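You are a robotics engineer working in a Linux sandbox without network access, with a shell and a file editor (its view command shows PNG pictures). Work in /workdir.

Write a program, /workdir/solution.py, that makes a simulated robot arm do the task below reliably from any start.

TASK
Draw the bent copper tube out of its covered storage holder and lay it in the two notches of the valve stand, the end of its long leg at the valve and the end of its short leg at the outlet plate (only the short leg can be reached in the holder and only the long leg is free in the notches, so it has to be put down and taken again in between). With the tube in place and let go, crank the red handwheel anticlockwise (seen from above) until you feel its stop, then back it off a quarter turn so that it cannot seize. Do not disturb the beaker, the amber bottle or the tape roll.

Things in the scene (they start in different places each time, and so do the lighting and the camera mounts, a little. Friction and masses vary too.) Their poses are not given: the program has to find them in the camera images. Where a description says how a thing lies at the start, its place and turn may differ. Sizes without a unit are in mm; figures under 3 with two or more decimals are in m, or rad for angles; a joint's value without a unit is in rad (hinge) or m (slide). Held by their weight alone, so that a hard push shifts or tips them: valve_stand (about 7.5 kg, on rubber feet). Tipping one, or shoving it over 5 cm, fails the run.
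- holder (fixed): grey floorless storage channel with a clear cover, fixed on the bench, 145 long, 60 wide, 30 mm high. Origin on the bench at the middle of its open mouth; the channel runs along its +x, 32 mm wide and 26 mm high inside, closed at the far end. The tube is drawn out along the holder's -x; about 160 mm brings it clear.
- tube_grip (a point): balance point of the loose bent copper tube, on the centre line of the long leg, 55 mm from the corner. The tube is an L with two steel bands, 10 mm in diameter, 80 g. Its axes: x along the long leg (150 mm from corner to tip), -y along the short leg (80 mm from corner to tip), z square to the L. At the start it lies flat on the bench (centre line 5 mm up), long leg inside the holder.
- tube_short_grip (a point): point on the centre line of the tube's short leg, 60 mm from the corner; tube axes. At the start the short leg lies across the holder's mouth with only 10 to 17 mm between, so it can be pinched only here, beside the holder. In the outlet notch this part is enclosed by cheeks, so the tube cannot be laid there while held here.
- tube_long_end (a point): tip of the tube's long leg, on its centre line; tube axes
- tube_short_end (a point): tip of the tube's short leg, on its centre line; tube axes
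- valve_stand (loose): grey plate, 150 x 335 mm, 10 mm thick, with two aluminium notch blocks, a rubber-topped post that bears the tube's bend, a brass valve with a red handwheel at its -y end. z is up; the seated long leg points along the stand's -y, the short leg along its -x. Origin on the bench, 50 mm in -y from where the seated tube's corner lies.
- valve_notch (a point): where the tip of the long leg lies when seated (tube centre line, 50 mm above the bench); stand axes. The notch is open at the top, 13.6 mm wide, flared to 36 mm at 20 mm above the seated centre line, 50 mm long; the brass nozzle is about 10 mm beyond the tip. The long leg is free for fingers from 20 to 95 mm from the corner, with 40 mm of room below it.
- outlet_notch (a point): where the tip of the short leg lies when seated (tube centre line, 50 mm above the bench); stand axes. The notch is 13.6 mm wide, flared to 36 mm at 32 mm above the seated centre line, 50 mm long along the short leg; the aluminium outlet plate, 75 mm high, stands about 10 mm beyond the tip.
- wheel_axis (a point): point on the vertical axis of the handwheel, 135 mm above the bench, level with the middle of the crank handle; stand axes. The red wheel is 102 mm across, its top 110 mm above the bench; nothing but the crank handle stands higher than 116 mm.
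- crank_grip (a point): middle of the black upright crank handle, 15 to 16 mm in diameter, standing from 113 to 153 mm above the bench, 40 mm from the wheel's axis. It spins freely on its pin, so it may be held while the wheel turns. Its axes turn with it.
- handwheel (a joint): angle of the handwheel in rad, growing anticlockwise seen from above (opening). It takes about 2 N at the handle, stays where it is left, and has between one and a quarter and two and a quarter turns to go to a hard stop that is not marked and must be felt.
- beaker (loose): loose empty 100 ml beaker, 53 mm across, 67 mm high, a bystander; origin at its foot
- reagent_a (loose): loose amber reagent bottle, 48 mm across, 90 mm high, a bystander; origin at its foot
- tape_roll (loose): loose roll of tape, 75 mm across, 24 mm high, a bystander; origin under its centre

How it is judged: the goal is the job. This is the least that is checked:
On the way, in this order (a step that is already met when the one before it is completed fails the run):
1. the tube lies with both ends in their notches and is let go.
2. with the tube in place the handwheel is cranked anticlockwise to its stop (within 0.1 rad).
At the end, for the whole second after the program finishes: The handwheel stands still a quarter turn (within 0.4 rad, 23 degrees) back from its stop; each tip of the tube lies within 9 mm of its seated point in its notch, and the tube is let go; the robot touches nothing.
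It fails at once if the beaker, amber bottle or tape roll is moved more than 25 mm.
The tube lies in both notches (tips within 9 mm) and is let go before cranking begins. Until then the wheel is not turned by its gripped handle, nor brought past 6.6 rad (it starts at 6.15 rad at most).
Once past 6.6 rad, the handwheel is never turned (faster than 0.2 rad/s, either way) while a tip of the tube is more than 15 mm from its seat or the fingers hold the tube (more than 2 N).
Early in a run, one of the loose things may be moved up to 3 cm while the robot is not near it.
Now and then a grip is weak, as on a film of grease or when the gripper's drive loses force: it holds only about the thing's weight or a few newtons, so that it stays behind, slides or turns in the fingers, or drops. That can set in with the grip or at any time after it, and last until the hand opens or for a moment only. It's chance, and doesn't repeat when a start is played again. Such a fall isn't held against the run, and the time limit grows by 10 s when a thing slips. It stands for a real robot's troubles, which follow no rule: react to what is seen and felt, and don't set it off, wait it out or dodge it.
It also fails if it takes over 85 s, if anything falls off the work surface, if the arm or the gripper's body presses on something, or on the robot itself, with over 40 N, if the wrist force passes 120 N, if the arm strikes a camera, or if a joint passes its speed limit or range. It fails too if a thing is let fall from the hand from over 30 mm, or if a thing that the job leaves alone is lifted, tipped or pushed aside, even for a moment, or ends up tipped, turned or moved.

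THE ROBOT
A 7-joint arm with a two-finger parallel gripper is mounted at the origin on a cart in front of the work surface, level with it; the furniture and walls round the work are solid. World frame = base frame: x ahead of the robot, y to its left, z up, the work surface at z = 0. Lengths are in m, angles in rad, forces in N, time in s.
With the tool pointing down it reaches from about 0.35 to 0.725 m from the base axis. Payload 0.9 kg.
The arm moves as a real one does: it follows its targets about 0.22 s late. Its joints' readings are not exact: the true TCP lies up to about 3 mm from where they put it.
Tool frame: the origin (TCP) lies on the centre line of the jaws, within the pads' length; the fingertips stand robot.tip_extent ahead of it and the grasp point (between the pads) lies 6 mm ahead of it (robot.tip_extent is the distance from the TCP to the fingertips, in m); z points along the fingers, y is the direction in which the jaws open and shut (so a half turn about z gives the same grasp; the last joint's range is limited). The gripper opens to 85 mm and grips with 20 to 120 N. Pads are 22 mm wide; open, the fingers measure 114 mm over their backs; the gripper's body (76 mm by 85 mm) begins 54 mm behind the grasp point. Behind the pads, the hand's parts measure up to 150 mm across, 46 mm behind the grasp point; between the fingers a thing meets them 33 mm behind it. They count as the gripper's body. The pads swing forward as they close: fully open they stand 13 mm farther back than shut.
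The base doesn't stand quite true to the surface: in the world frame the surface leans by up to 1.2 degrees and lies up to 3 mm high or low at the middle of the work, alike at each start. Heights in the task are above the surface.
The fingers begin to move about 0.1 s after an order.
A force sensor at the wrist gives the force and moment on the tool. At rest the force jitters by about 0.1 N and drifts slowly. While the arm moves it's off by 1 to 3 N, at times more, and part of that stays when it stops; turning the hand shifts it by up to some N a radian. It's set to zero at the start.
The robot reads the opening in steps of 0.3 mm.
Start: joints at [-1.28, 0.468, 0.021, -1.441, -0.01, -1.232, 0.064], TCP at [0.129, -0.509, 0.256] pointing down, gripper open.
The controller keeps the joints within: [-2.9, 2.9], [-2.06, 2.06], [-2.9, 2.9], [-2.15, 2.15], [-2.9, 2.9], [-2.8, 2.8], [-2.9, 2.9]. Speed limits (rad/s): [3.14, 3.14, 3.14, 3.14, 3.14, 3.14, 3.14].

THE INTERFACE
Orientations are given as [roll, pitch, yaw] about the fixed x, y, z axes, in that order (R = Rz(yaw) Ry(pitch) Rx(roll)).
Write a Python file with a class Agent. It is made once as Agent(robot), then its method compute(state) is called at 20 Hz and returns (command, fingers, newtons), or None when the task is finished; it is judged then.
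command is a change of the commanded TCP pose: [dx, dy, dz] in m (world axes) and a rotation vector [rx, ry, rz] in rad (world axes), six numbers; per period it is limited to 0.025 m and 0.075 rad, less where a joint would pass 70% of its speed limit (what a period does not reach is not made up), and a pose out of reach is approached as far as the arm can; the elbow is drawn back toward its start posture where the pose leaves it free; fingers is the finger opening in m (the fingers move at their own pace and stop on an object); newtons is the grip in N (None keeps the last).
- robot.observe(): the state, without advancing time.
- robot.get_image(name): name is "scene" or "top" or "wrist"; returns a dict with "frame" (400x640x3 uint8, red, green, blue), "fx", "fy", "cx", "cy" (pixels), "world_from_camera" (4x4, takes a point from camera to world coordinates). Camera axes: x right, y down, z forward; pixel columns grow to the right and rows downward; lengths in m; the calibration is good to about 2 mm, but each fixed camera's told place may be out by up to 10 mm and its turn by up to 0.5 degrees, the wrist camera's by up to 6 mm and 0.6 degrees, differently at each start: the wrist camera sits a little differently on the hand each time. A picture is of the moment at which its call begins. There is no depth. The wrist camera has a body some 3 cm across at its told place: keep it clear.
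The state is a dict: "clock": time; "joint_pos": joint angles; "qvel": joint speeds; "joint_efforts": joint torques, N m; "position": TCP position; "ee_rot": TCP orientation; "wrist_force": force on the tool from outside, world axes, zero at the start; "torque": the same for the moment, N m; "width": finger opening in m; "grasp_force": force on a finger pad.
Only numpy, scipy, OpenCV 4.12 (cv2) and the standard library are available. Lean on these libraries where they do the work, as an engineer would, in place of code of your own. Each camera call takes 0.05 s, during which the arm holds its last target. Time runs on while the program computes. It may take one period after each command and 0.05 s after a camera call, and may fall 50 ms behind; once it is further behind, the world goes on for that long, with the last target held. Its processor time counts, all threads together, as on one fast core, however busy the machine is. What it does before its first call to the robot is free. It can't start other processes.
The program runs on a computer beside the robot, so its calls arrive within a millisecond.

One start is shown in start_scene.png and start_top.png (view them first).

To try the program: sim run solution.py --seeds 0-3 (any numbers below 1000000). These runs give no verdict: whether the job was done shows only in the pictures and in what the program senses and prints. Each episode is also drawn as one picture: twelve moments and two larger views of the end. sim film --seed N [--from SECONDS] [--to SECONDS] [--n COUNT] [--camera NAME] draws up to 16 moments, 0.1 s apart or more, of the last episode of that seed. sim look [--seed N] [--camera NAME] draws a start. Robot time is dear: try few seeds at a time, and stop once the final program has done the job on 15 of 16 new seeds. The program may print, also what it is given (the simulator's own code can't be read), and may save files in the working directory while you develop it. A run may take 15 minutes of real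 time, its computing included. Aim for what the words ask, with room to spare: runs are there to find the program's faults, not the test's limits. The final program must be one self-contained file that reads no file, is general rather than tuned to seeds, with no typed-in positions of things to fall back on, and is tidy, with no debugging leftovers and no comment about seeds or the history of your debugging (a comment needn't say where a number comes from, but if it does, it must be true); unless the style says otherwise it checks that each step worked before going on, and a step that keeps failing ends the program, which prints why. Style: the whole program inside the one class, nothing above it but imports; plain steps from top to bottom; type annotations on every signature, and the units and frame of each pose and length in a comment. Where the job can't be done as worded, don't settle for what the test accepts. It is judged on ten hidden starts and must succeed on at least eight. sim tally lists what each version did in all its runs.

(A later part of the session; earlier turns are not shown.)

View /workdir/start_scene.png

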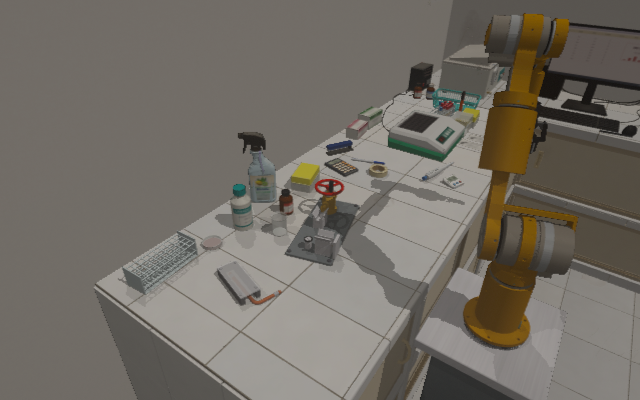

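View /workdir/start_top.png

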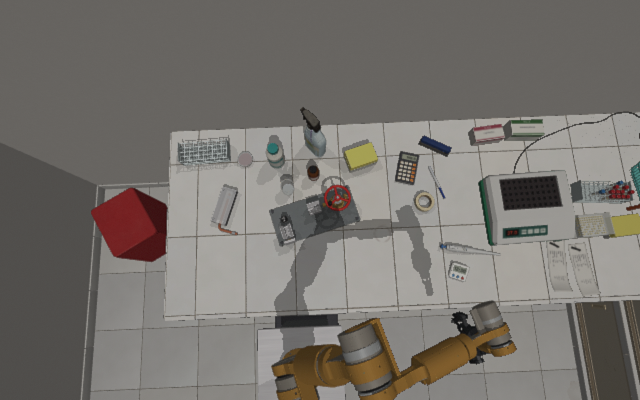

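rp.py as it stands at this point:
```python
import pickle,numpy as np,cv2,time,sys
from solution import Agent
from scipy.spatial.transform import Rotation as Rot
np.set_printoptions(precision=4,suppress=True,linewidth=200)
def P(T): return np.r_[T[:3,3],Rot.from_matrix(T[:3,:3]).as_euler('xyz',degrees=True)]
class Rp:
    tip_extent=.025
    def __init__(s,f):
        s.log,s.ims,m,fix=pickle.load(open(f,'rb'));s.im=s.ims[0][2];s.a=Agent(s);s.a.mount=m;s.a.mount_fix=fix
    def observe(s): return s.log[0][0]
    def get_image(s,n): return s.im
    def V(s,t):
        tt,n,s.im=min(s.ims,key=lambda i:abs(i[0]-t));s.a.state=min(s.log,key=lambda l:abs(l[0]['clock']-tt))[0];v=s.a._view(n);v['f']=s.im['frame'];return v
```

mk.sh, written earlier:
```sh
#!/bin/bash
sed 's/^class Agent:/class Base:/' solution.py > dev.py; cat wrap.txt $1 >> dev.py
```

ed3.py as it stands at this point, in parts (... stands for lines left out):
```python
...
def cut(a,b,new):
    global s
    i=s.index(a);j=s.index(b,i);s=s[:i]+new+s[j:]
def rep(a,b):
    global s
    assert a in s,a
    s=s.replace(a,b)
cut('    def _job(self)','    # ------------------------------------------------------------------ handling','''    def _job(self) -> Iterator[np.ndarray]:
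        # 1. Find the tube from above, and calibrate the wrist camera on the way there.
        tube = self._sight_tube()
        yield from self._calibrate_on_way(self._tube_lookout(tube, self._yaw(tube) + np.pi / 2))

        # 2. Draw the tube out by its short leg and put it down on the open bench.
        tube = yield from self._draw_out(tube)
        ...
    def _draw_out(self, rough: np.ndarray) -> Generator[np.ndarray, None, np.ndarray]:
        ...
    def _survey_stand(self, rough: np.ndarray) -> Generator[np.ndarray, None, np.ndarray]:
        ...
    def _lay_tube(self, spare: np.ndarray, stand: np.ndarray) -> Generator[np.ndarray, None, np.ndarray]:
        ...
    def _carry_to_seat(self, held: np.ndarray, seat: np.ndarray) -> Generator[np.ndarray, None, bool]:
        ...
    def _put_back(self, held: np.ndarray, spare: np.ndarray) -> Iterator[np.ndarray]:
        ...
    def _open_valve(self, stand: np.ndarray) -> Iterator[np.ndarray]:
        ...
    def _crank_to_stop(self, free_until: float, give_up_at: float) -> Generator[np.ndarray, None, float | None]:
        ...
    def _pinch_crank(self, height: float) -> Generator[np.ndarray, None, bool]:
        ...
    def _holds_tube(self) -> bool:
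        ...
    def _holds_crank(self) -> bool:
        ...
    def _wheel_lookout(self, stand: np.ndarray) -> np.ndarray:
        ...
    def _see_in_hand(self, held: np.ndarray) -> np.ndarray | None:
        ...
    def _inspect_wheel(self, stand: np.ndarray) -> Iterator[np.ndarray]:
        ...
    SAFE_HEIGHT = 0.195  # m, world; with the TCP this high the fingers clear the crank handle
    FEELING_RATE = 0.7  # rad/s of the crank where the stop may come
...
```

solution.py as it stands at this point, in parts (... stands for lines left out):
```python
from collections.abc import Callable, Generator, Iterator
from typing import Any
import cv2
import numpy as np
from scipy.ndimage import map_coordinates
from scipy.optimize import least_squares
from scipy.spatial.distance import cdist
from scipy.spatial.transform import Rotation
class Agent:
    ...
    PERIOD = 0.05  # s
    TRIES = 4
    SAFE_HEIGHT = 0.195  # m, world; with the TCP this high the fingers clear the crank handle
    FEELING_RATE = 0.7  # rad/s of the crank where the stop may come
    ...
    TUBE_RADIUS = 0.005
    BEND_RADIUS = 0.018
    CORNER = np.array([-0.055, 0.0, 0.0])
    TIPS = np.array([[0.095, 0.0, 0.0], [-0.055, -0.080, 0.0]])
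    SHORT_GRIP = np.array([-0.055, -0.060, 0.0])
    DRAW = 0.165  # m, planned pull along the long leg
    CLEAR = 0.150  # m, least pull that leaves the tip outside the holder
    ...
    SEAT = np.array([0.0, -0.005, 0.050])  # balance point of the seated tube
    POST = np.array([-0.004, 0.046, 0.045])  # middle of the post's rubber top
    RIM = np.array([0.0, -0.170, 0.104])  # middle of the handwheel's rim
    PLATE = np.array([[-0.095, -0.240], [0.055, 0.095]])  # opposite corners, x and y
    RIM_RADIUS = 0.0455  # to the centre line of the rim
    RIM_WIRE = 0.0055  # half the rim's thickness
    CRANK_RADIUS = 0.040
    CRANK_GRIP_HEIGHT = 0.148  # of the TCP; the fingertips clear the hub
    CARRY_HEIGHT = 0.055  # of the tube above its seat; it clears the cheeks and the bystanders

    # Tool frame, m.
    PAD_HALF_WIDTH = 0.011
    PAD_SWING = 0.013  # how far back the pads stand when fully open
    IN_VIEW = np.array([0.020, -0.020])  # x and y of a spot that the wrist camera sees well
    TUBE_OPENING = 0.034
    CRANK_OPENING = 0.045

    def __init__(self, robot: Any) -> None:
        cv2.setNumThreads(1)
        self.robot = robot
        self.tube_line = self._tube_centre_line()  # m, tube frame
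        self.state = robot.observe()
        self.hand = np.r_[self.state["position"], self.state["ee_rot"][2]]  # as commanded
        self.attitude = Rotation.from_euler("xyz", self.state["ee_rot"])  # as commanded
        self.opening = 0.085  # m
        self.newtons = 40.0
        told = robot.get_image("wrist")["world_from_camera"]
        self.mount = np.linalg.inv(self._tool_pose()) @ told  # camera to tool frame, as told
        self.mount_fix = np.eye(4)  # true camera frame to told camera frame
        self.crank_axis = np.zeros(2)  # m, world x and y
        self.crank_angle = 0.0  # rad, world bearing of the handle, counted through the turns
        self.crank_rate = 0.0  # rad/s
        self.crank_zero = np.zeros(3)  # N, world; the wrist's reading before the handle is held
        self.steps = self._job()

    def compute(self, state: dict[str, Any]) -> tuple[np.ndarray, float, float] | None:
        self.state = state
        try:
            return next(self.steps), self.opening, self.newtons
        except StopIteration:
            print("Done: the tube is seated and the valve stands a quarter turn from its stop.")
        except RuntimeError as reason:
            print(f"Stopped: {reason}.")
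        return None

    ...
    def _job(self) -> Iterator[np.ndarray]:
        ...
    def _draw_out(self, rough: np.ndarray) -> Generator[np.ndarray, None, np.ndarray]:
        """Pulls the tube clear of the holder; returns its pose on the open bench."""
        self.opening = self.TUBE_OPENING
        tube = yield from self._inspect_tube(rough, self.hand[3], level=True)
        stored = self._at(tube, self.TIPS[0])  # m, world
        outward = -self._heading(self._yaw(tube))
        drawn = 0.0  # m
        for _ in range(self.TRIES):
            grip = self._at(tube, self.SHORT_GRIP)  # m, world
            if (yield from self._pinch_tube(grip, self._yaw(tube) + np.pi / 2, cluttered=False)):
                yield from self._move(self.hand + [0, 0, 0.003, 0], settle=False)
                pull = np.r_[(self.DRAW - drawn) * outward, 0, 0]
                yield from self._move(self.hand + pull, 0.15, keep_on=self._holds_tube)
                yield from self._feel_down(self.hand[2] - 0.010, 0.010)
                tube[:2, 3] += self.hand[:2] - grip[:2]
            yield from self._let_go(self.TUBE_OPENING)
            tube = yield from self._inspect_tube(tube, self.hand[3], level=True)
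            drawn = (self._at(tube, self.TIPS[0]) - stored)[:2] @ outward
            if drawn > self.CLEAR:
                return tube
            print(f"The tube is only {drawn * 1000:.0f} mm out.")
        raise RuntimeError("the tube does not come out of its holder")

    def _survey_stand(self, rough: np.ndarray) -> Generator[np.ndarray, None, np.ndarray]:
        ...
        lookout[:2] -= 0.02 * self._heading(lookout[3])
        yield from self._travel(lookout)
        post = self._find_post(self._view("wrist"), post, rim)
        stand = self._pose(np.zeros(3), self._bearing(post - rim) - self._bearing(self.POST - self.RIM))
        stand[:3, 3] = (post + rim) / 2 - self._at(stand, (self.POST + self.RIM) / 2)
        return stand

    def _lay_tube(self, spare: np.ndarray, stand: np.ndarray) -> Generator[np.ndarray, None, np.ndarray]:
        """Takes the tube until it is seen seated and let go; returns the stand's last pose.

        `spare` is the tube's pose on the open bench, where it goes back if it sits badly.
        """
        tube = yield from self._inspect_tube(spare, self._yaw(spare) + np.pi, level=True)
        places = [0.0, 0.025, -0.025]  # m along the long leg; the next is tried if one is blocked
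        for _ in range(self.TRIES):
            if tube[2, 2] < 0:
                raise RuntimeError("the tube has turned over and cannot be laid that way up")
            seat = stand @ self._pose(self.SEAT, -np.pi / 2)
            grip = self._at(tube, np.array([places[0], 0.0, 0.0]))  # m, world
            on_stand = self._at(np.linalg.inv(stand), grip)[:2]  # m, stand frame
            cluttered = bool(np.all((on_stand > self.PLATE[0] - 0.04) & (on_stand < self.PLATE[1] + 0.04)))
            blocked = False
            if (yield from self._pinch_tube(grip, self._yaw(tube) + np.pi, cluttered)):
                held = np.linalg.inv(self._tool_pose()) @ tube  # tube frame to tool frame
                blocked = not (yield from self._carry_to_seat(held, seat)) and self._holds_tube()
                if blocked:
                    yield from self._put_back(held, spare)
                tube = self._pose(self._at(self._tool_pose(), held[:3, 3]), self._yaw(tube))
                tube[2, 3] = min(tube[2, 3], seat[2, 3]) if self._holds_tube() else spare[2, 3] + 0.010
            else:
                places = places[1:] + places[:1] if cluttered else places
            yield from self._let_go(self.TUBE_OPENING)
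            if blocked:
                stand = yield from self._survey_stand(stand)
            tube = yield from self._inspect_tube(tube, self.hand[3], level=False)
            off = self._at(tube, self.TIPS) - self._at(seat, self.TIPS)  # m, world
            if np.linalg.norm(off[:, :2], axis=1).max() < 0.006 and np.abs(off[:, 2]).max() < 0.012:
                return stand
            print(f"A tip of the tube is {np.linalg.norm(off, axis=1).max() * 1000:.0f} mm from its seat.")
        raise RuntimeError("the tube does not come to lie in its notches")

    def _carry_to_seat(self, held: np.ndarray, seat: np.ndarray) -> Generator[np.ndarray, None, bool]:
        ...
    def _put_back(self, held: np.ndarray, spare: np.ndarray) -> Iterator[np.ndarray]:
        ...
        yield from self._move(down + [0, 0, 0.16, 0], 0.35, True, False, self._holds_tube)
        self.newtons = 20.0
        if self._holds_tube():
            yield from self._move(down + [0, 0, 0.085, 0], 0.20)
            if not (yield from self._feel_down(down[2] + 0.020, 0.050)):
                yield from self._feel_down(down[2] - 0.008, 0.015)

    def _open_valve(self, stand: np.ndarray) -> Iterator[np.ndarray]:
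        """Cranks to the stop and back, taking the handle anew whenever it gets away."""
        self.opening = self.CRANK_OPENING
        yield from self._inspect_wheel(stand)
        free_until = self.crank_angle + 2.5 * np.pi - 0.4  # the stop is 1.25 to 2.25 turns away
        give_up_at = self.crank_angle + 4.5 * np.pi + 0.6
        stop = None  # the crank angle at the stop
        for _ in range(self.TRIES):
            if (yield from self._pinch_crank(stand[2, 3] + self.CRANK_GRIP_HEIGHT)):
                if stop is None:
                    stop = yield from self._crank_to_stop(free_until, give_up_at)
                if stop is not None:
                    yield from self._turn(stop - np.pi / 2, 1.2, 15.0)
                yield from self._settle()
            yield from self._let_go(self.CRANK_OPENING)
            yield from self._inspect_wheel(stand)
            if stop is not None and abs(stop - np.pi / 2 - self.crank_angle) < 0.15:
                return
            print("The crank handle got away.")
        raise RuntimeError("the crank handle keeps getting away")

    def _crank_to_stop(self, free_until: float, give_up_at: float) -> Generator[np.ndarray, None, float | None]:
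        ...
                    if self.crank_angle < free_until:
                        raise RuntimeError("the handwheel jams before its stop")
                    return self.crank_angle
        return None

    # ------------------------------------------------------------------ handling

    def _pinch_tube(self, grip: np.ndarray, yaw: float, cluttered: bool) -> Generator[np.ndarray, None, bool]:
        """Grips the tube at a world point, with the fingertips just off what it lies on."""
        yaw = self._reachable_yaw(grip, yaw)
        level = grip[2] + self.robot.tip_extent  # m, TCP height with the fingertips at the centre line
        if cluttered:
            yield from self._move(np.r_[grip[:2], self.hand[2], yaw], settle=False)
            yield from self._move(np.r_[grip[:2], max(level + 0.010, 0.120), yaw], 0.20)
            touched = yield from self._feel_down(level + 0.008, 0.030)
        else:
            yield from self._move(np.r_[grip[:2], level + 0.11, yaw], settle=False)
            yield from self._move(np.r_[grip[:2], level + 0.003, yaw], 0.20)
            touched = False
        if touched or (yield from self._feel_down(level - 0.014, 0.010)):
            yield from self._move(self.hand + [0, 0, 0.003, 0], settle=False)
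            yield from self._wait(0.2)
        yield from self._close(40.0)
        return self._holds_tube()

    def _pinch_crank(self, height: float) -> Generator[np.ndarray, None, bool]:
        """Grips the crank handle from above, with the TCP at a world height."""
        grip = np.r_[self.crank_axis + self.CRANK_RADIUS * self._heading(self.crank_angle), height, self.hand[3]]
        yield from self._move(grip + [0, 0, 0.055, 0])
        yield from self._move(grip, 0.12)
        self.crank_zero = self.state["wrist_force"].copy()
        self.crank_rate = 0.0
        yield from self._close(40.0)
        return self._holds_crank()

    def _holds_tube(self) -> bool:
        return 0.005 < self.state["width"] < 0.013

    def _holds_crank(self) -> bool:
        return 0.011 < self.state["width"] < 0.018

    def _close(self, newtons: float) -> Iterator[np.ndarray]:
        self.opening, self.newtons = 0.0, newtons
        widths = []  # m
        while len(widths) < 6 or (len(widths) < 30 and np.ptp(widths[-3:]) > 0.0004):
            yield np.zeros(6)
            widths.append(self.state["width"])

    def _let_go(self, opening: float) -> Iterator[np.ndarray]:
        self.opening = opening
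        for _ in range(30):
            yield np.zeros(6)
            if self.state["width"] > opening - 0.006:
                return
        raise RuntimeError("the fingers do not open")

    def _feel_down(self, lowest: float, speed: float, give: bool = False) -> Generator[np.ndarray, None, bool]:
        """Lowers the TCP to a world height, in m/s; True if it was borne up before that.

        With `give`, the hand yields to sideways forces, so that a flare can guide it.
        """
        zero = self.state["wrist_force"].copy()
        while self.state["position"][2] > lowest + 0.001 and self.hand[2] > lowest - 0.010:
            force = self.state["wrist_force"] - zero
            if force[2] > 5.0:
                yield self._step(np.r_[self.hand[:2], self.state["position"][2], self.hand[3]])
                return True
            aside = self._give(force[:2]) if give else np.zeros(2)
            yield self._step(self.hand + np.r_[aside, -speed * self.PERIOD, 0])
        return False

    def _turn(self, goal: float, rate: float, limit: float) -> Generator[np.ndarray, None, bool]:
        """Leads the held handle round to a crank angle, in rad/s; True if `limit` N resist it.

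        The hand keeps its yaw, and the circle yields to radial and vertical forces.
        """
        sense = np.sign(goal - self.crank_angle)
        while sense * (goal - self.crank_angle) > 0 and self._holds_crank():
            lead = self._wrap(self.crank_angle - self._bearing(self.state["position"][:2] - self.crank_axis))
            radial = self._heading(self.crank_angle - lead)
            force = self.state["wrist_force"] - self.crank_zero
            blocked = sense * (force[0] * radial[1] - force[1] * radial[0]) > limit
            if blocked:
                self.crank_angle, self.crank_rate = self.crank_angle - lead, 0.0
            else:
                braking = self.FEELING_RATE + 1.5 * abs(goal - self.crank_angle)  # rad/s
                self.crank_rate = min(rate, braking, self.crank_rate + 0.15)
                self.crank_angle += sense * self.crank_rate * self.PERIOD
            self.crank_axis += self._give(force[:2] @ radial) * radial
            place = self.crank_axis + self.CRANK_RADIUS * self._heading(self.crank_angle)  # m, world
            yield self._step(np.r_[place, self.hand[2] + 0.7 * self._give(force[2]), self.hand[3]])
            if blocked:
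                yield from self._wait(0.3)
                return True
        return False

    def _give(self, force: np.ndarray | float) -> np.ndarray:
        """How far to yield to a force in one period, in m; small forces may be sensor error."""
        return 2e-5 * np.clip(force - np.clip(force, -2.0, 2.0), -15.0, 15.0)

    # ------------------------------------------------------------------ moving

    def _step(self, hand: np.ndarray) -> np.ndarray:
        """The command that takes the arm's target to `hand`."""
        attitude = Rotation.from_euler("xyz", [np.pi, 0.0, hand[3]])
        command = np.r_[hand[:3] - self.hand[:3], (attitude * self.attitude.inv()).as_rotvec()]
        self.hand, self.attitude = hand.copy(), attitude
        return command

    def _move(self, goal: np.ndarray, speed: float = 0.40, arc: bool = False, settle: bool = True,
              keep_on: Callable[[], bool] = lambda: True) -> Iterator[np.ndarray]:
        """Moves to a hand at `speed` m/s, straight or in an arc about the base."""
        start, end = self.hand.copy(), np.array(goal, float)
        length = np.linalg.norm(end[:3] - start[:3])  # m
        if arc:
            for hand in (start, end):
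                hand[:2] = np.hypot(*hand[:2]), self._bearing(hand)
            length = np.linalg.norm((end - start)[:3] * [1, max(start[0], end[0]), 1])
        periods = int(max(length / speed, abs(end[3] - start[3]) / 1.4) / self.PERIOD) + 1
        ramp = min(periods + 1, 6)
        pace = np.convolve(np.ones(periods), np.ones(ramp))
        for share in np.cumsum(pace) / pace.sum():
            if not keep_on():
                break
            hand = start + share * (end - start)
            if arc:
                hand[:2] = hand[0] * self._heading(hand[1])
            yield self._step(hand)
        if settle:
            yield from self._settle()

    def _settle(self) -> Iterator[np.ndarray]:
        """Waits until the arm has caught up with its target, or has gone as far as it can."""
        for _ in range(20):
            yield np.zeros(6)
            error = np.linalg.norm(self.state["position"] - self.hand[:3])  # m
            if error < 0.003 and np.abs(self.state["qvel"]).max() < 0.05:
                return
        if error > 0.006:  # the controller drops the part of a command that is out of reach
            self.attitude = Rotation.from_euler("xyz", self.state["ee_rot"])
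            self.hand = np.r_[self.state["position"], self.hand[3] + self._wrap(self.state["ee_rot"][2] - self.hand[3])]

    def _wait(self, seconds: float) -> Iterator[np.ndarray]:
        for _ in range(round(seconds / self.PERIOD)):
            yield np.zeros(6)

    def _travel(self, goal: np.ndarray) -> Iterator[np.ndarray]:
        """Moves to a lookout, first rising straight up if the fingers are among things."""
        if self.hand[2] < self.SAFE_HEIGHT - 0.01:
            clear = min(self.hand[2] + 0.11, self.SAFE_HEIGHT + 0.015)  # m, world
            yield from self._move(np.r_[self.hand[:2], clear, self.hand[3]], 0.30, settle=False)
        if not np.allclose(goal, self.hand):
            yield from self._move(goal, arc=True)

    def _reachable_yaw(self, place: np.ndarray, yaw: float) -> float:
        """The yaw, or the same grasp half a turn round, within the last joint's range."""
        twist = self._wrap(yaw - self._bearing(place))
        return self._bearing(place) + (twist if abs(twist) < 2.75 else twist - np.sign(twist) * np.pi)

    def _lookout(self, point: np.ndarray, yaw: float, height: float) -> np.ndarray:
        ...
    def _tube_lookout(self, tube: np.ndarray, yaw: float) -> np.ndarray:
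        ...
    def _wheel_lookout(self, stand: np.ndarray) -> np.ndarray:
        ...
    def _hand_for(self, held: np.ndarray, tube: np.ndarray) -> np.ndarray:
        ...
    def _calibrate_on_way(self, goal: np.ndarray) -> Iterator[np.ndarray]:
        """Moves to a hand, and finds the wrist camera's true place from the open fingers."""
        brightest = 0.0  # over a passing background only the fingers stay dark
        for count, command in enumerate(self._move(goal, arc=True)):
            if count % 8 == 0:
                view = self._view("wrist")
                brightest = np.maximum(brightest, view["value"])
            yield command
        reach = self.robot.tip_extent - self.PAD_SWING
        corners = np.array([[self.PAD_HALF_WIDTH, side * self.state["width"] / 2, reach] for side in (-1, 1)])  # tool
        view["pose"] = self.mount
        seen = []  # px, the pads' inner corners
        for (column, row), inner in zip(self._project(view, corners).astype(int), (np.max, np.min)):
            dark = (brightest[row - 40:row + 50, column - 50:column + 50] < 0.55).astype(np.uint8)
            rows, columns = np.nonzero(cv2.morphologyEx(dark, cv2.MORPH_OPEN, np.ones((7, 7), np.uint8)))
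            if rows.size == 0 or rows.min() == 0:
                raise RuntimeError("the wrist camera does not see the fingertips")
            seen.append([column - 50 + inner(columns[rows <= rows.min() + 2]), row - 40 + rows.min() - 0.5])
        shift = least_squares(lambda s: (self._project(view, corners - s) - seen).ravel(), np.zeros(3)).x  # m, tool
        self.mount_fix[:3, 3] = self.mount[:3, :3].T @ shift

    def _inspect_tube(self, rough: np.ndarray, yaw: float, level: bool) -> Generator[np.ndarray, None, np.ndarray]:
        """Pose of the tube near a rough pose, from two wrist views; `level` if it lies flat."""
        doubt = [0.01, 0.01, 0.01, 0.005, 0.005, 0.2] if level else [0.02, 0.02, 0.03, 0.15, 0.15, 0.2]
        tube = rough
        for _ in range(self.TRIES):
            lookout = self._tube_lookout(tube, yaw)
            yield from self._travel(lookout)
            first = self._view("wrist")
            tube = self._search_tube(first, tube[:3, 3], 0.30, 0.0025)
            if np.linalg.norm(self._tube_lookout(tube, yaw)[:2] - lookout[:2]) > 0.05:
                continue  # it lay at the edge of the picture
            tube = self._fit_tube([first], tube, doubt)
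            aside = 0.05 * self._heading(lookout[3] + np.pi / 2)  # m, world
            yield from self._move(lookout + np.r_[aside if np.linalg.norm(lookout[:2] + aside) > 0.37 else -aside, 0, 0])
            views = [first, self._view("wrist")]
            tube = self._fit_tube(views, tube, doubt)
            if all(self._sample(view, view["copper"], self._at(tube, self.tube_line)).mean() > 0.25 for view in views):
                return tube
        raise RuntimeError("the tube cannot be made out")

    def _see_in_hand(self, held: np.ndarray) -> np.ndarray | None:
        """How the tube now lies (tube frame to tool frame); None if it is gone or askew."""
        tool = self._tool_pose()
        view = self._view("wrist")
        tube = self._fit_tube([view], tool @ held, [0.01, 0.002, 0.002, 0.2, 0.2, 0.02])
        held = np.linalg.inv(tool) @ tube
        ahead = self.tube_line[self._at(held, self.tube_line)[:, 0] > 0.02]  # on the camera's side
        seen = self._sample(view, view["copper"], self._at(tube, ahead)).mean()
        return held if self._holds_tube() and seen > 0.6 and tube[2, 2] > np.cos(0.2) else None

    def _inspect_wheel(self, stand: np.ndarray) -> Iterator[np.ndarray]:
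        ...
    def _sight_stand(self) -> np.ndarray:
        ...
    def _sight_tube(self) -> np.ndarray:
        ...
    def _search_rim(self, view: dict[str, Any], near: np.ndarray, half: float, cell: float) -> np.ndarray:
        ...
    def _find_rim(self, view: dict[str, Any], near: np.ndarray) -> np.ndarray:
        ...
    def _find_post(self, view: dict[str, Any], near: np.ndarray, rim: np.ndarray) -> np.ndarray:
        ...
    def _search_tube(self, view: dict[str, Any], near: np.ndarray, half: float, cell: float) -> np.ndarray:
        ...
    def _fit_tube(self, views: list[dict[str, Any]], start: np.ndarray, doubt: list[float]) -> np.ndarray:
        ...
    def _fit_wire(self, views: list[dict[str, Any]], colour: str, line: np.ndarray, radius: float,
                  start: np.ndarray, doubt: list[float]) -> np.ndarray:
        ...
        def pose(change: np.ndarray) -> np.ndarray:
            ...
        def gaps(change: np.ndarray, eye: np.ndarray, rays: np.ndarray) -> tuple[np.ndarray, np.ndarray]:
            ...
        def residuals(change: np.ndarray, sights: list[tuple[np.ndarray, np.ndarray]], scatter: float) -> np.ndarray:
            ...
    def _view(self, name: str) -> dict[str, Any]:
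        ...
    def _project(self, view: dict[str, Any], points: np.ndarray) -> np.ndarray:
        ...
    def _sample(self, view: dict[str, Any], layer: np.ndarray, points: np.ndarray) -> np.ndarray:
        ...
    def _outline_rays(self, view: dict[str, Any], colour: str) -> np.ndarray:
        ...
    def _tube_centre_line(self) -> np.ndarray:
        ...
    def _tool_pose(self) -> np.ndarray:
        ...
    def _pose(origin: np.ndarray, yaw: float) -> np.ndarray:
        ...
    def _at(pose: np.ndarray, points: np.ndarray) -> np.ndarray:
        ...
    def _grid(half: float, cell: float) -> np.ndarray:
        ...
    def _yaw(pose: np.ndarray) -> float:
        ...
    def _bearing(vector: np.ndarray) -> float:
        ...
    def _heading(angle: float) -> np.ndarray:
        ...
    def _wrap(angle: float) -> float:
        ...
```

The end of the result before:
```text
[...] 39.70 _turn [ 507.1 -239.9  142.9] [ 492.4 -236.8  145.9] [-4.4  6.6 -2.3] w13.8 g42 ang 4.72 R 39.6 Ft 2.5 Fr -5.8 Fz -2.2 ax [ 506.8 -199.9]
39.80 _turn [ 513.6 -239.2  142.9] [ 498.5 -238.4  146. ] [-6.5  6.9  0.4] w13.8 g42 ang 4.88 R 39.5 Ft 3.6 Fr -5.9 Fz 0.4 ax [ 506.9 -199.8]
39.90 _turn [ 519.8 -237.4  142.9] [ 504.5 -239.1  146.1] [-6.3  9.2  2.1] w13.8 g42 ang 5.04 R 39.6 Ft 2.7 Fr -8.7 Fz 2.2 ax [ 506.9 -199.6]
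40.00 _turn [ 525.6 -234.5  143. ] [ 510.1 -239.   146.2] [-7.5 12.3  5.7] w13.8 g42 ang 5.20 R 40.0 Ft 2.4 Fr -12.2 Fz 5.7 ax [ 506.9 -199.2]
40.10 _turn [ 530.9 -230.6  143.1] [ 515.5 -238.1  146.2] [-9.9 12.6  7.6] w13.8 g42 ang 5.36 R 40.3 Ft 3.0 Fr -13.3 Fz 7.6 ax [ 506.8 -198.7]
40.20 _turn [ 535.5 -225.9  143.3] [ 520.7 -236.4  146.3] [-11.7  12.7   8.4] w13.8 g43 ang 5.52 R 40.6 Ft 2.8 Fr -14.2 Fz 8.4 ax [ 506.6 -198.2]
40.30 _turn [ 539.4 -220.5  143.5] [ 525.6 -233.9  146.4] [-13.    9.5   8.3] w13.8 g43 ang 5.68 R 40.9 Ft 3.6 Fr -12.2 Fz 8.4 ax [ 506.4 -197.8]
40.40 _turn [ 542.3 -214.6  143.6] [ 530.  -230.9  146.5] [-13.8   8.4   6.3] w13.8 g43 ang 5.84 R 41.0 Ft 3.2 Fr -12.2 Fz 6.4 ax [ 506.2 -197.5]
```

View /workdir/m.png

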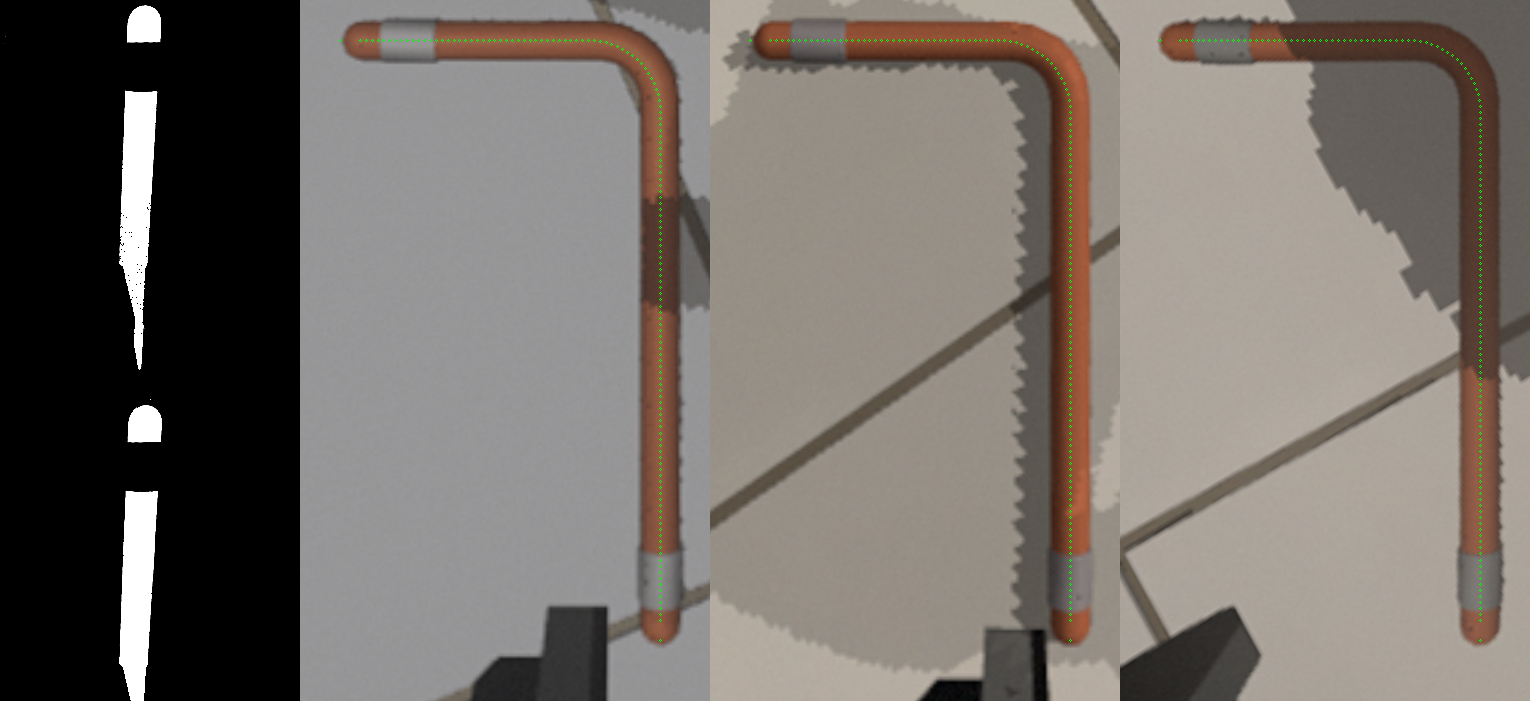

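```bash
cd /workdir; cat > a6.py <<'E'
from rp import *
for f in ('d/run001.pkl','d/run002.pkl','d/run003.pkl'):
    r=Rp(f);a=r.a
    for t,n,im in r.ims:
        if n=='wrist' and 3.2<t<7:
            v=r.V(t)
            try:
                T=a._search_tube(v,np.array([.55,.3,0.001]),.3,.0025);T=a._fit_tube([v],T,[0.01, 0.01, 0.0005, 0.005, 0.005, 0.2]);print(f,round(t,2),P(T),np.abs(a.state['qvel']).max().round(2),(np.linalg.inv(a._tool_pose())@im['world_from_camera'])[:3,3])
            except RuntimeError as e: print(t,e)
    g=np.array([[l[0]['clock'],l[0]['grasp_force'],l[0]['width']] for l in r.log])
E
python3 a6.py
```

```text
d/run001.pkl 3.33 [  0.5777   0.3239   0.001   -0.0008   0.0039 -22.5293] 0.57 [ 0.0796 -0.0209 -0.1168]
d/run001.pkl 3.77 [  0.5787   0.3216   0.0011  -0.0425   0.0157 -22.6849] 0.37 [ 0.0796 -0.0209 -0.1168]
d/run001.pkl 4.22 [  0.5803   0.319    0.001   -0.0267   0.0047 -23.1274] 0.14 [ 0.0796 -0.021  -0.1167]
d/run001.pkl 4.67 [  0.5808   0.3187   0.0011  -0.0432   0.0154 -23.559 ] 0.12 [ 0.0796 -0.021  -0.1168]
d/run001.pkl 4.88 [  0.5804   0.3189   0.0011  -0.0466   0.0201 -23.2642] 0.09 [ 0.0796 -0.0209 -0.1167]
d/run001.pkl 6.22 [  0.5803   0.3188   0.001   -0.0001  -0.0089 -23.3125] 0.07 [ 0.0796 -0.0209 -0.1168]
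3.3167 the tube is not to be seen
d/run002.pkl 3.77 [   0.4584    0.2542    0.001    -0.0025   -0.0029 -156.207 ] 0.57 [ 0.0795 -0.0209 -0.1167]
d/run002.pkl 4.22 [ 0.5228  0.38    0.001  -0.0055 -0.0009 24.1253] 0.18 [ 0.0795 -0.0209 -0.1167]
d/run002.pkl 4.67 [ 0.5225  0.3801  0.001  -0.0215  0.0036 24.4717] 0.16 [ 0.0796 -0.0209 -0.1168]
d/run002.pkl 5.12 [ 0.5227  0.38    0.001  -0.0144  0.0021 24.2301] 0.14 [ 0.0796 -0.0209 -0.1167]
d/run002.pkl 6.47 [ 0.5223  0.3797  0.001  -0.0084 -0.001  24.1482] 0.08 [ 0.0796 -0.0209 -0.1167]
d/run003.pkl 3.25 [   0.603     0.1997    0.001  -179.9886    0.0027  -32.038 ] 0.56 [ 0.0796 -0.021  -0.1168]
d/run003.pkl 3.7 [  0.6442   0.2622   0.0011  -0.0469   0.018  -34.8261] 0.28 [ 0.0796 -0.0209 -0.1167]
d/run003.pkl 4.15 [  0.6439   0.262    0.0011  -0.0704   0.027  -35.1835] 0.12 [ 0.0796 -0.0209 -0.1167]
d/run003.pkl 4.6 [  0.6439   0.2619   0.001   -0.0253   0.0076 -35.104 ] 0.1 [ 0.0796 -0.0209 -0.1168]
d/run003.pkl 4.75 [  0.6437   0.2621   0.001   -0.0086   0.0004 -34.7911] 0.08 [ 0.0796 -0.0209 -0.1168]
d/run003.pkl 6.1 [  0.6437   0.262    0.001   -0.0402   0.0166 -34.7579] 0.06 [ 0.0796 -0.0209 -0.1168]
```

```bash
cd /workdir; cat > ed5.py <<'E'
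exec(open('ed3.py').read().split("cut('    def _job")[0])
cut('    def _lay_tube(','    def _open_valve(','''    def _lay_tube(self, drawn: np.ndarray, stand: np.ndarray) -> Generator[np.ndarray, None, np.ndarray]:
        """Takes the tube until it is seen seated and let go; returns the stand's last pose."""
        tube = yield from self._inspect_tube(drawn, self._yaw(drawn) + np.pi, level=True)
        spare = self._pose(tube[:3, 3], self._bearing(tube[:3, 3]))  # a clear place to put it down
        for attempt in range(self.TRIES + 1):
            seat = stand @ self._pose(self.SEAT, -np.pi / 2)
            outcome = "missed"

            # Among the stand's blocks, try another place along the leg each time.
            on_stand = self._at(np.linalg.inv(stand), tube[:3, 3])[:2]  # m, stand frame
            cluttered = bool(np.all((on_stand > self.PLATE[0] - 0.04) & (on_stand < self.PLATE[1] + 0.04)))
            along = (-0.025, 0.0, 0.025)[attempt % 3] if cluttered else 0.0  # m, tube frame
            grip = self._at(tube, np.array([along, 0.0, 0.0]))  # m, world
            if (yield from self._pinch_tube(grip, self._yaw(tube) + np.pi, cluttered)):
                held = np.linalg.inv(self._tool_pose()) @ tube  # tube frame to tool frame
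                outcome = (yield from self._carry_to_seat(held, seat)) if tube[2, 2] > 0 else "upside down"
                if not self._holds_tube():
                    outcome = "dropped"
                elif outcome != "lowered":
                    yield from self._put_down(held, spare)
                tube = self._tool_pose() @ held
                tube[2, 3] = seat[2, 3] if outcome == "lowered" else spare[2, 3]
            yield from self._let_go(self.TUBE_OPENING)

            if outcome == "blocked":
                stand = yield from self._survey_stand(stand)
            tube = yield from self._inspect_tube(tube, self.hand[3], level=False)
            if tube[2, 2] < 0 and outcome == "upside down":
                tube = yield from self._turn_over(tube)
            off = self._at(tube, self.TIPS) - self._at(seat, self.TIPS)  # m, world
            if np.linalg.norm(off[:, :2], axis=1).max() < 0.006 and np.abs(off[:, 2]).max() < 0.012:
                return stand
            print(f"The tube is not seated ({outcome}).")
        raise RuntimeError("the tube does not come to lie in its notches")

    def _carry_to_seat(self, held: np.ndarray, seat: np.ndarray) -> Generator[np.ndarray, None, str]:
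        """Lifts the held tube and lowers it into the notches: "lowered", "slipping" or "blocked"."""
        hangs = self._at(held, self.tube_line)[:, 2].max()  # m, its lowest point below the TCP
        height = seat[2, 3] + self.CARRY_HEIGHT + hangs  # m, of the TCP, world
        yield from self._move(np.r_[self.hand[:2], height, self.hand[3]], 0.20, 0.03, keep_on=self._grips_firmly)
        if not self._grips_firmly() or self._see_in_hand(held) is None:
            return "slipping"
        over = self._hand_for(held, seat)
        yield from self._move(np.r_[over[:2], height, over[3]], 0.40, arc=True, keep_on=self._holds_tube)
        held = self._see_in_hand(held)
        if held is None:
            return "slipping"
        seated = self._hand_for(held, seat)
        yield from self._move(seated + [0, 0, self.CARRY_HEIGHT - 0.010, 0], 0.10, np.inf)
        if not (yield from self._feel_down(seated[2] + 0.013, 0.040, give=True)):
            yield from self._feel_down(seated[2] - 0.008, 0.012, give=True)
        return "lowered" if self.state["position"][2] < seated[2] + 0.008 else "blocked"

    def _put_down(self, held: np.ndarray, spare: np.ndarray) -> Iterator[np.ndarray]:
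        """Lays the held tube at a pose on the open bench, which presses it level."""
        down = self._hand_for(held, spare)
        if np.linalg.norm(down[:2] - self.hand[:2]) > 0.02 or held[2, 2] > 0:
            high = down + [0, 0, 0.11, 0]
            lifted = np.r_[self.hand[:2], max(high[2], self.hand[2] + 0.04), self.hand[3]]
            yield from self._move(lifted, 0.20, np.inf, keep_on=self._holds_tube)
            yield from self._move(high, 0.40, 0.01, arc=True, keep_on=self._holds_tube)
        if self._holds_tube() and not (yield from self._feel_down(down[2] + 0.020, 0.060, limit=10.0)):
            yield from self._feel_down(down[2] - 0.010, 0.015)
        yield from self._ease_off()

    def _turn_over(self, tube: np.ndarray) -> Generator[np.ndarray, None, np.ndarray]:
        """Turns the tube like a page about its long leg, until the short leg tips over."""
        self.opening = self.TUBE_OPENING
        grip = self._at(tube, self.SHORT_GRIP + [0, 0.008, 0])  # m, world
        hinge = self._at(tube, self.CORNER)  # m, world
        yaw = self._reachable_yaw(grip, self._bearing(grip - hinge))
        side = np.sign(self._heading(yaw) @ (grip - hinge)[:2])  # of the tool's x, where the short tip is
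        yield from self._move(np.r_[grip[:2], grip[2] + 0.12, yaw], within=np.inf)
        yield from self._swing(self.hand[:3], -0.73 * side)
        pad_corner = self.attitude.apply([side * self.PAD_HALF_WIDTH, 0.0, self.robot.tip_extent])  # m, from the TCP
        level = np.r_[grip - pad_corner, yaw]
        yield from self._move(level + [0, 0, 0.003, 0], 0.20)
        yield from self._feel_down(level[2] - 0.014, 0.010)
        yield from self._ease_off()
        yield from self._close()
        if self._holds_tube():
            yield from self._move(self.hand + [0, 0, 0.003, 0], within=np.inf)
            yield from self._swing(hinge + [0, 0, 0.003], 1.83 * side)
            yield from self._settle(0.004)
        yield from self._let_go(self.TUBE_OPENING)
        yield from self._wait(0.3)
        yield from self._move(np.r_[self.hand[:2], self.SAFE_HEIGHT - 0.03, yaw], 0.30, np.inf)
        yield from self._swing(self.hand[:3], -self.lean)
        return (yield from self._inspect_tube(tube @ np.diag([1, -1, -1, 1]), self._yaw(tube) + np.pi, level=False))

''')
rep('''                yield from self._move(self.hand + [0, 0, 0.003, 0], settle=False)
                pull = np.r_[(self.DRAW - drawn) * outward, 0, 0]
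                yield from self._move(self.hand + pull, 0.15, keep_on=self._holds_tube)
                yield from self._feel_down(self.hand[2] - 0.010, 0.010)
''','''                yield from self._move(self.hand + [0, 0, 0.004, 0], within=np.inf)
                pull = np.r_[(self.DRAW - drawn) * outward, 0, 0]
                yield from self._move(self.hand + pull, 0.15, keep_on=self._holds_tube)
                yield from self._feel_down(self.hand[2] - 0.012, 0.010)
                yield from self._ease_off()
''')
rep('''                yield from self._settle()
            yield from self._let_go(self.CRANK''','''                yield from self._settle(0.004)
            yield from self._let_go(self.CRANK''')
cut('    def _pinch_tube(','    def _pinch_crank(','''    def _pinch_tube(self, grip: np.ndarray, yaw: float, cluttered: bool) -> Generator[np.ndarray, None, bool]:
        """Grips the tube at a world point, with the fingertips just off what it lies on."""
        yaw = self._reachable_yaw(grip, yaw)
        level = grip[2] + self.robot.tip_extent  # m, TCP height with the fingertips at the centre line
        if cluttered:
            yield from self._move(np.r_[grip[:2], self.hand[2], yaw], within=np.inf)
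            yield from self._move(np.r_[grip[:2], max(level + 0.010, 0.120), yaw], 0.25)
            touched = yield from self._feel_down(level + 0.008, 0.030)
        else:
            yield from self._move(np.r_[grip[:2], level + 0.12, yaw], within=np.inf)
            yield from self._move(np.r_[grip[:2], level + 0.002, yaw], 0.25)
            touched = False
        if touched or (yield from self._feel_down(level - 0.014, 0.010)):
            yield from self._ease_off()
        yield from self._close()
        return self._holds_tube()

''')
rep("yield from self._close(40.0)","yield from self._close()")
rep("yield from self._move(grip + [0, 0, 0.055, 0])","yield from self._move(grip + [0, 0, 0.055, 0], within=0.01)")
rep('''    def _holds_crank(''','''    def _grips_firmly(self) -> bool:
        return self._holds_tube() and self.state["grasp_force"] > 0.7 * self.GRIP_FORCE

    def _holds_crank(''')
rep('''    def _close(self, newtons: float) -> Iterator[np.ndarray]:
        self.opening, self.newtons = 0.0, newtons
''','''    def _close(self) -> Iterator[np.ndarray]:
        """Shuts the fingers and waits until they stand still."""
        self.opening = 0.0
''')
rep("        self.newtons = 40.0\n","")
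rep("self.opening, self.newtons","self.opening, self.GRIP_FORCE")
rep("    TRIES = 4\n","    TRIES = 4\n    GRIP_FORCE = 40.0  # N\n")
cut('    def _feel_down(','    def _turn(','''    def _feel_down(self, lowest: float, speed: float, limit: float = 5.0,
                   give: bool = False) -> Generator[np.ndarray, None, bool]:
        """Lowers the TCP to a world height, in m/s; True if `limit` N bear it up before that.

        With `give`, the hand yields to sideways forces, so that a flare can guide it.
        """
        zero = self.state["wrist_force"].copy()
        while self.state["position"][2] > lowest + 0.001 and self.hand[2] > lowest - 0.020:
            force = self.state["wrist_force"] - zero
            if force[2] > limit:
                yield self._step(np.r_[self.hand[:2], self.state["position"][2], self.hand[3]])
                return True
            aside = self._give(force[:2]) if give else np.zeros(2)
            yield self._step(self.hand + np.r_[aside, -speed * self.PERIOD, 0])
        return False

    def _ease_off(self) -> Iterator[np.ndarray]:
        """Takes the fingertips' weight off the bench, so that they can open or shut freely."""
        yield self._step(self.hand + [0, 0, 0.0015, 0])
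        yield from self._wait(0.25)

''')
rep("0.7 * self._give(force[2])","0.7 * self._give(force[2] - 4.0)")
rep("The hand keeps its yaw, and the circle yields to radial and vertical forces.","The hand keeps its yaw. The circle yields to radial and vertical forces, resting\n        lightly on the wheel rather than pulling at it.")
cut('    def _step(','    def _wait(','''    def _step(self, hand: np.ndarray) -> np.ndarray:
        """The command that takes the arm's target to `hand`."""
        attitude = Rotation.from_euler("xyz", [np.pi, -self.lean, hand[3]])
        command = np.r_[hand[:3] - self.hand[:3], (attitude * self.attitude.inv()).as_rotvec()]
        self.hand, self.attitude = hand.copy(), attitude
        return command

    def _shares(self, seconds: float) -> np.ndarray:
        """How much of a move is done after each period: `seconds` at full pace, plus ramps."""
        periods = int(seconds / self.PERIOD) + 1
        pace = np.convolve(np.ones(periods), np.ones(min(periods + 1, 6)))
        return np.cumsum(pace) / pace.sum()

    def _move(self, goal: np.ndarray, speed: float = 0.45, within: float = 0.003, arc: bool = False,
              keep_on: Callable[[], bool] = lambda: True) -> Iterator[np.ndarray]:
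        """Moves to `within` m of a hand at `speed` m/s, straight or in an arc about the base."""
        start, end = self.hand.copy(), np.array(goal, float)
        length = np.linalg.norm(end[:3] - start[:3])  # m
        if arc:
            for hand in (start, end):
                hand[:2] = np.hypot(*hand[:2]), self._bearing(hand)
            length = np.linalg.norm((end - start)[:3] * [1, max(start[0], end[0]), 1])
        for share in self._shares(max(length / speed, abs(end[3] - start[3]) / 1.4)):
            if not keep_on():
                break
            hand = start + share * (end - start)
            if arc:
                hand[:2] = hand[0] * self._heading(hand[1])
            yield self._step(hand)
        yield from self._settle(within)

    def _swing(self, pivot: np.ndarray, angle: float) -> Iterator[np.ndarray]:
        """Leans the hand by turning it about the line through a world point along the tool's y."""
        arm, lean = self.hand[:3] - pivot, self.lean
        turn = angle * self.attitude.apply([0, 1, 0])
        for share in self._shares(abs(angle) / 0.9):
            self.lean = lean + share * angle
            yield self._step(np.r_[pivot + Rotation.from_rotvec(share * turn).apply(arm), self.hand[3]])

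    def _settle(self, within: float) -> Iterator[np.ndarray]:
        """Waits until the TCP is `within` m of its target, or has gone as far as it can."""
        for _ in range(20):
            attitude = Rotation.from_euler("xyz", self.state["ee_rot"])
            error = max(np.linalg.norm(self.state["position"] - self.hand[:3]),
                        0.15 * (attitude * self.attitude.inv()).magnitude())  # m, also at the tube's tip
            if error < within:
                return
            yield np.zeros(6)
        if error > 0.008:  # the controller drops the part of a command that is out of reach
            self.attitude = attitude
            self.hand = np.r_[self.state["position"], self.hand[3]]

''')
rep('''        self.opening = 0.085''','''        self.lean = 0.0  # rad about the tool's y, as commanded; zero but for turning the tube over
        self.opening = 0.085''')
rep("0.30, settle=False)\n        if not np.allclose(goal, self.hand):\n            yield from self._move(goal, arc=True)","0.35, np.inf)\n        if not np.allclose(goal, self.hand):\n            yield from self._move(goal, within=0.006, arc=True)")
rep("enumerate(self._move(goal, arc=True))","enumerate(self._move(goal, within=0.006, arc=True))")
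rep("count % 8 == 0","count % 12 == 0")
rep("else -aside, 0, 0])","else -aside, 0, 0], within=0.006)")
rep('''self.tube_line)).mean() > 0.25 for view in views):
''','''self.tube_line)).mean() > enough for view in views):
''')
rep('''        tube = rough
        for _ in''','''        enough = 0.25 if level else 0.5  # share that must show copper; a level tube may be in the holder
        tube = rough
        for _ in''')
rep('''        tool = self._tool_pose()
        view = self._view("wrist")
        tube = self._fit_tube([view], tool @ held, [0.01, 0.002, 0.002, 0.2, 0.2, 0.02])''','''        view = self._view("wrist")
        tool = view["pose"] @ np.linalg.inv(self.mount @ self.mount_fix)
        tube = self._fit_tube([view], tool @ held, [0.004, 0.002, 0.002, 0.2, 0.04, 0.02])''')
rep("np.cos(0.2) else","np.cos(0.3) else")
rep("TUBE_OPENING = 0.034","TUBE_OPENING = 0.028")
rep("CARRY_HEIGHT = 0.055","CARRY_HEIGHT = 0.052")
open('solution.py','w').write(s)
w=open('wrap.txt').read()
w=w.replace("        if c is None or (st","        if s.opening==0 and st['width']>.004 and (st['grasp_force']<30)!=getattr(s,'wk',False) and len(s.log)>12 and s.log[-12][0]['width']<.02:\n            s.wk=st['grasp_force']<30; print('%.2f'%st['clock'],'WEAK' if s.wk else 'firm',round(st['grasp_force']))\n        if c is None or (st")
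w=w.replace("_feel_down _see","_turn_over _carry_to_seat _put_down _see")
open('wrap.txt','w').write(w)
E
python3 ed5.py; ./mk.sh; sim run dev.py --seeds 22; sim run dev.py --seeds 14;sim run dev.py --seeds 20
```

```text
seed 22: ran (50.66 s, 0.06 s of it while the program computed)
  peaks (forces smoothed over 0.04 s; joint_speed as a share of its limit): {'wrist_N': 21.13, 'joint_speed': 0.45}
  printed:
    0.1 _sight_tube [ 0.5212  0.3753  0.005   0.      0.     28.    ]
    4.2 _inspect_tube [ 0.5227  0.3794 -0.0017 -0.0726 -0.0142 24.0623] tcp [0.5101 0.3301 0.1952] w28.2 a0.00
    7.2 _pinch_tube True tcp [0.497  0.302  0.0229] w7.7 a0.00
    12.3 _inspect_tube [ 0.3716  0.3117 -0.0035  0.0559 -0.1551 23.9677] tcp [0.3573 0.268  0.1954] w27.8 a0.00
    12.3 _sight_stand [  0.5971  -0.163    0.       0.       0.     -14.    ]
    15.9 _survey_stand [  0.6004  -0.154   -0.001    0.       0.     -13.5542] tcp [ 0.6183 -0.1579  0.2242] w27.8 a0.00
    18.4 _inspect_tube [ 0.3741  0.3105 -0.0042  0.1    -0.0487 24.0113] tcp [0.3426 0.311  0.1964] w27.8 a0.00
    21.2 _pinch_tube True tcp [0.3754 0.308  0.0188] w8.0 a0.00
    22.0 _see_in_hand [  -0.0002    0.0004    0.0225 -179.6693   -0.0892    0.2544]
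    24.2 _see_in_hand [  -0.0003    0.0001    0.0223 -179.6192    0.0744    0.3399]
    26.2 _carry_to_seat lowered tcp [ 0.5992 -0.1604  0.0707] w8.0 a0.00
    28.2 _inspect_tube [   0.5994   -0.1598    0.0498    1.7345   -0.4997 -102.4291] tcp [ 0.6193 -0.136   0.2102] w27.8 a0.00
    30.9 _inspect_wheel None tcp [ 0.5767 -0.3413  0.2441] w45.1 a2.41
    38.1 _turn False tcp [ 0.5202 -0.3283  0.1471] w13.8 a9.89
    44.3 _turn True tcp [ 0.5735 -0.2814  0.1479] w13.8 a13.76
    45.5 _turn True tcp [ 0.5735 -0.2815  0.1479] w13.8 a13.77
    45.5 _crank_to_stop 13.76907825086647 tcp [ 0.5735 -0.2815  0.1479] w13.8 a13.77
    47.1 _turn False tcp [ 0.5993 -0.3217  0.1485] w13.8 a12.16
    49.2 _inspect_wheel None tcp [ 0.5771 -0.3443  0.2397] w45.1 a12.34
    Done: the tube is seated and the valve stands a quarter turn from its stop.
    d/run004.pkl shift [ 0.0023 -0.0006 -0.0007] maxq [1.2796 0.9018 0.6309 2.0339 0.4217 1.4895 1.8348]
seed 22 drawn, picture: /workdir/pics/film_7_22.png
1 run
seed 14: ran (46.85 s, 0.05 s of it while the program computed)
  peaks (forces smoothed over 0.04 s; joint_speed as a share of its limit): {'wrist_N': 15.38, 'joint_speed': 0.59}
  printed:
    0.1 _sight_tube [ 0.546   0.3821  0.005   0.      0.     16.    ]
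    4.3 _inspect_tube [ 0.5499  0.3755 -0.0006 -0.0711 -0.0037 13.2633] tcp [0.5258 0.3406 0.1952] w28.2 a0.00
    7.2 _pinch_tube True tcp [0.5102 0.3043 0.0232] w7.7 a0.00
    12.4 _inspect_tube [ 0.3878  0.3364 -0.0019  0.0501 -0.0921 12.7067] tcp [0.3663 0.2974 0.1953] w27.8 a0.00
    12.4 _sight_stand [ 0.5622  0.0143  0.      0.      0.     42.    ]
    15.6 _survey_stand [ 0.565   0.0064  0.0024  0.      0.     40.8763] tcp [0.5755 0.0162 0.2282] w27.8 a0.00
    17.6 _inspect_tube [ 0.3871  0.3331 -0.0021 -0.0164  0.0201 12.9755] tcp [0.4098 0.3009 0.1958] w27.8 a0.00
    20.8 _pinch_tube True tcp [0.387  0.3328 0.0196] w8.0 a0.00
    21.6 _see_in_hand [  -0.0007    0.0002    0.0232  177.6308   -0.0426 -179.6499]
    23.2 _see_in_hand [  -0.0008    0.0003    0.0241  176.4212    0.1149 -179.4781]
    25.6 _carry_to_seat lowered tcp [0.5682 0.0026 0.0698] w8.0 a0.00
    27.6 _inspect_tube [  0.5689   0.0021   0.0468  -3.0953  -1.5743 -48.7776] tcp [ 0.5487 -0.0336  0.2141] w27.8 a0.00
    28.6 _inspect_wheel None tcp [ 0.7014 -0.1219  0.2467] w45.1 a-2.16
    35.7 _turn False tcp [ 0.6928 -0.1594  0.1525] w13.8 a5.32
    40.9 _turn True tcp [ 0.6541 -0.0892  0.1514] w13.8 a8.42
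    42.5 _turn True tcp [ 0.6542 -0.0894  0.1513] w13.8 a8.43
    42.5 _crank_to_stop 8.430970161248698 tcp [ 0.6542 -0.0894  0.1513] w13.8 a8.43
    44.0 _turn False tcp [ 0.706  -0.0957  0.1523] w13.8 a6.83
    45.5 _inspect_wheel None tcp [ 0.7053 -0.1231  0.2417] w45.1 a6.86
    Done: the tube is seated and the valve stands a quarter turn from its stop.
    d/run005.pkl shift [ 0.0032 -0.0014  0.0013] maxq [1.2796 1.0302 0.603  1.9692 0.4197 1.6575 2.5853]
seed 14 drawn, picture: /workdir/pics/film_8_14.png
1 run
seed 20: ran (50.83 s, 0.23 s of it while the program computed)
  peaks (forces smoothed over 0.04 s; joint_speed as a share of its limit): {'wrist_N': 19.17, 'joint_speed': 0.51}
  printed:
    0.1 _sight_tube [ 0.5774  0.3613  0.005   0.      0.     -4.    ]
    4.3 _inspect_tube [ 0.5816  0.3753  0.0021 -0.0328 -0.0067 -5.1021] tcp [0.544  0.3298 0.1949] w28.2 a0.00
    7.5 _pinch_tube True tcp [0.5215 0.3202 0.0233] w8.0 a0.00
    12.8 _inspect_tube [ 0.4153  0.3882 -0.003   0.0689 -0.1321 -5.2464] tcp [0.3824 0.3596 0.1952] w27.8 a0.00
    12.8 _sight_stand [ 0.5523 -0.2037  0.      0.      0.      8.    ]
    16.6 _survey_stand [ 0.5553 -0.191   0.0001  0.      0.      7.0436] tcp [ 0.5701 -0.1883  0.2254] w27.8 a0.00
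    19.1 _inspect_tube [ 0.4158  0.3877 -0.0026  0.0127 -0.0652 -5.0144] tcp [0.4251 0.348  0.1962] w27.8 a0.00
    22.2 _pinch_tube True tcp [0.4157 0.3874 0.0201] w8.0 a0.00
    23.1 _see_in_hand [   0.0006    0.0005    0.0248  178.0363    0.3479 -179.8102]
    25.4 _see_in_hand [   0.0006    0.0005    0.0249  178.003     0.2495 -179.8098]
    27.6 _carry_to_seat lowered tcp [ 0.5561 -0.1972  0.0708] w8.0 a0.00
    29.5 _inspect_tube [  0.5565  -0.1975   0.0471  -0.6067  -1.0422 -82.7297] tcp [ 0.5201 -0.2156  0.212 ] w27.8 a0.00
    30.5 _inspect_wheel None tcp [ 0.5968 -0.3738  0.2445] w45.1 a1.97
    37.6 _turn False tcp [ 0.5359 -0.3529  0.1492] w13.8 a9.46
    45.0 _turn True tcp [ 0.5755 -0.3202  0.1498] w13.8 a14.13
    46.3 _turn True tcp [ 0.5756 -0.3204  0.1497] w13.8 a14.14
    46.3 _crank_to_stop 14.136991153168259 tcp [ 0.5756 -0.3204  0.1497] w13.8 a14.14
    47.9 _turn False tcp [ 0.6152 -0.3542  0.1505] w13.8 a12.53
    49.3 _inspect_wheel None tcp [ 0.6    -0.3768  0.2404] w45.1 a12.57
    Done: the tube is seated and the valve stands a quarter turn from its stop.
    d/run006.pkl shift [-0.0003  0.      0.0034] maxq [1.2796 1.0031 0.5597 1.8114 0.3949 1.6456 2.2144]
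seed 20 drawn, picture: /workdir/pics/film_9_20.png
1 run
```

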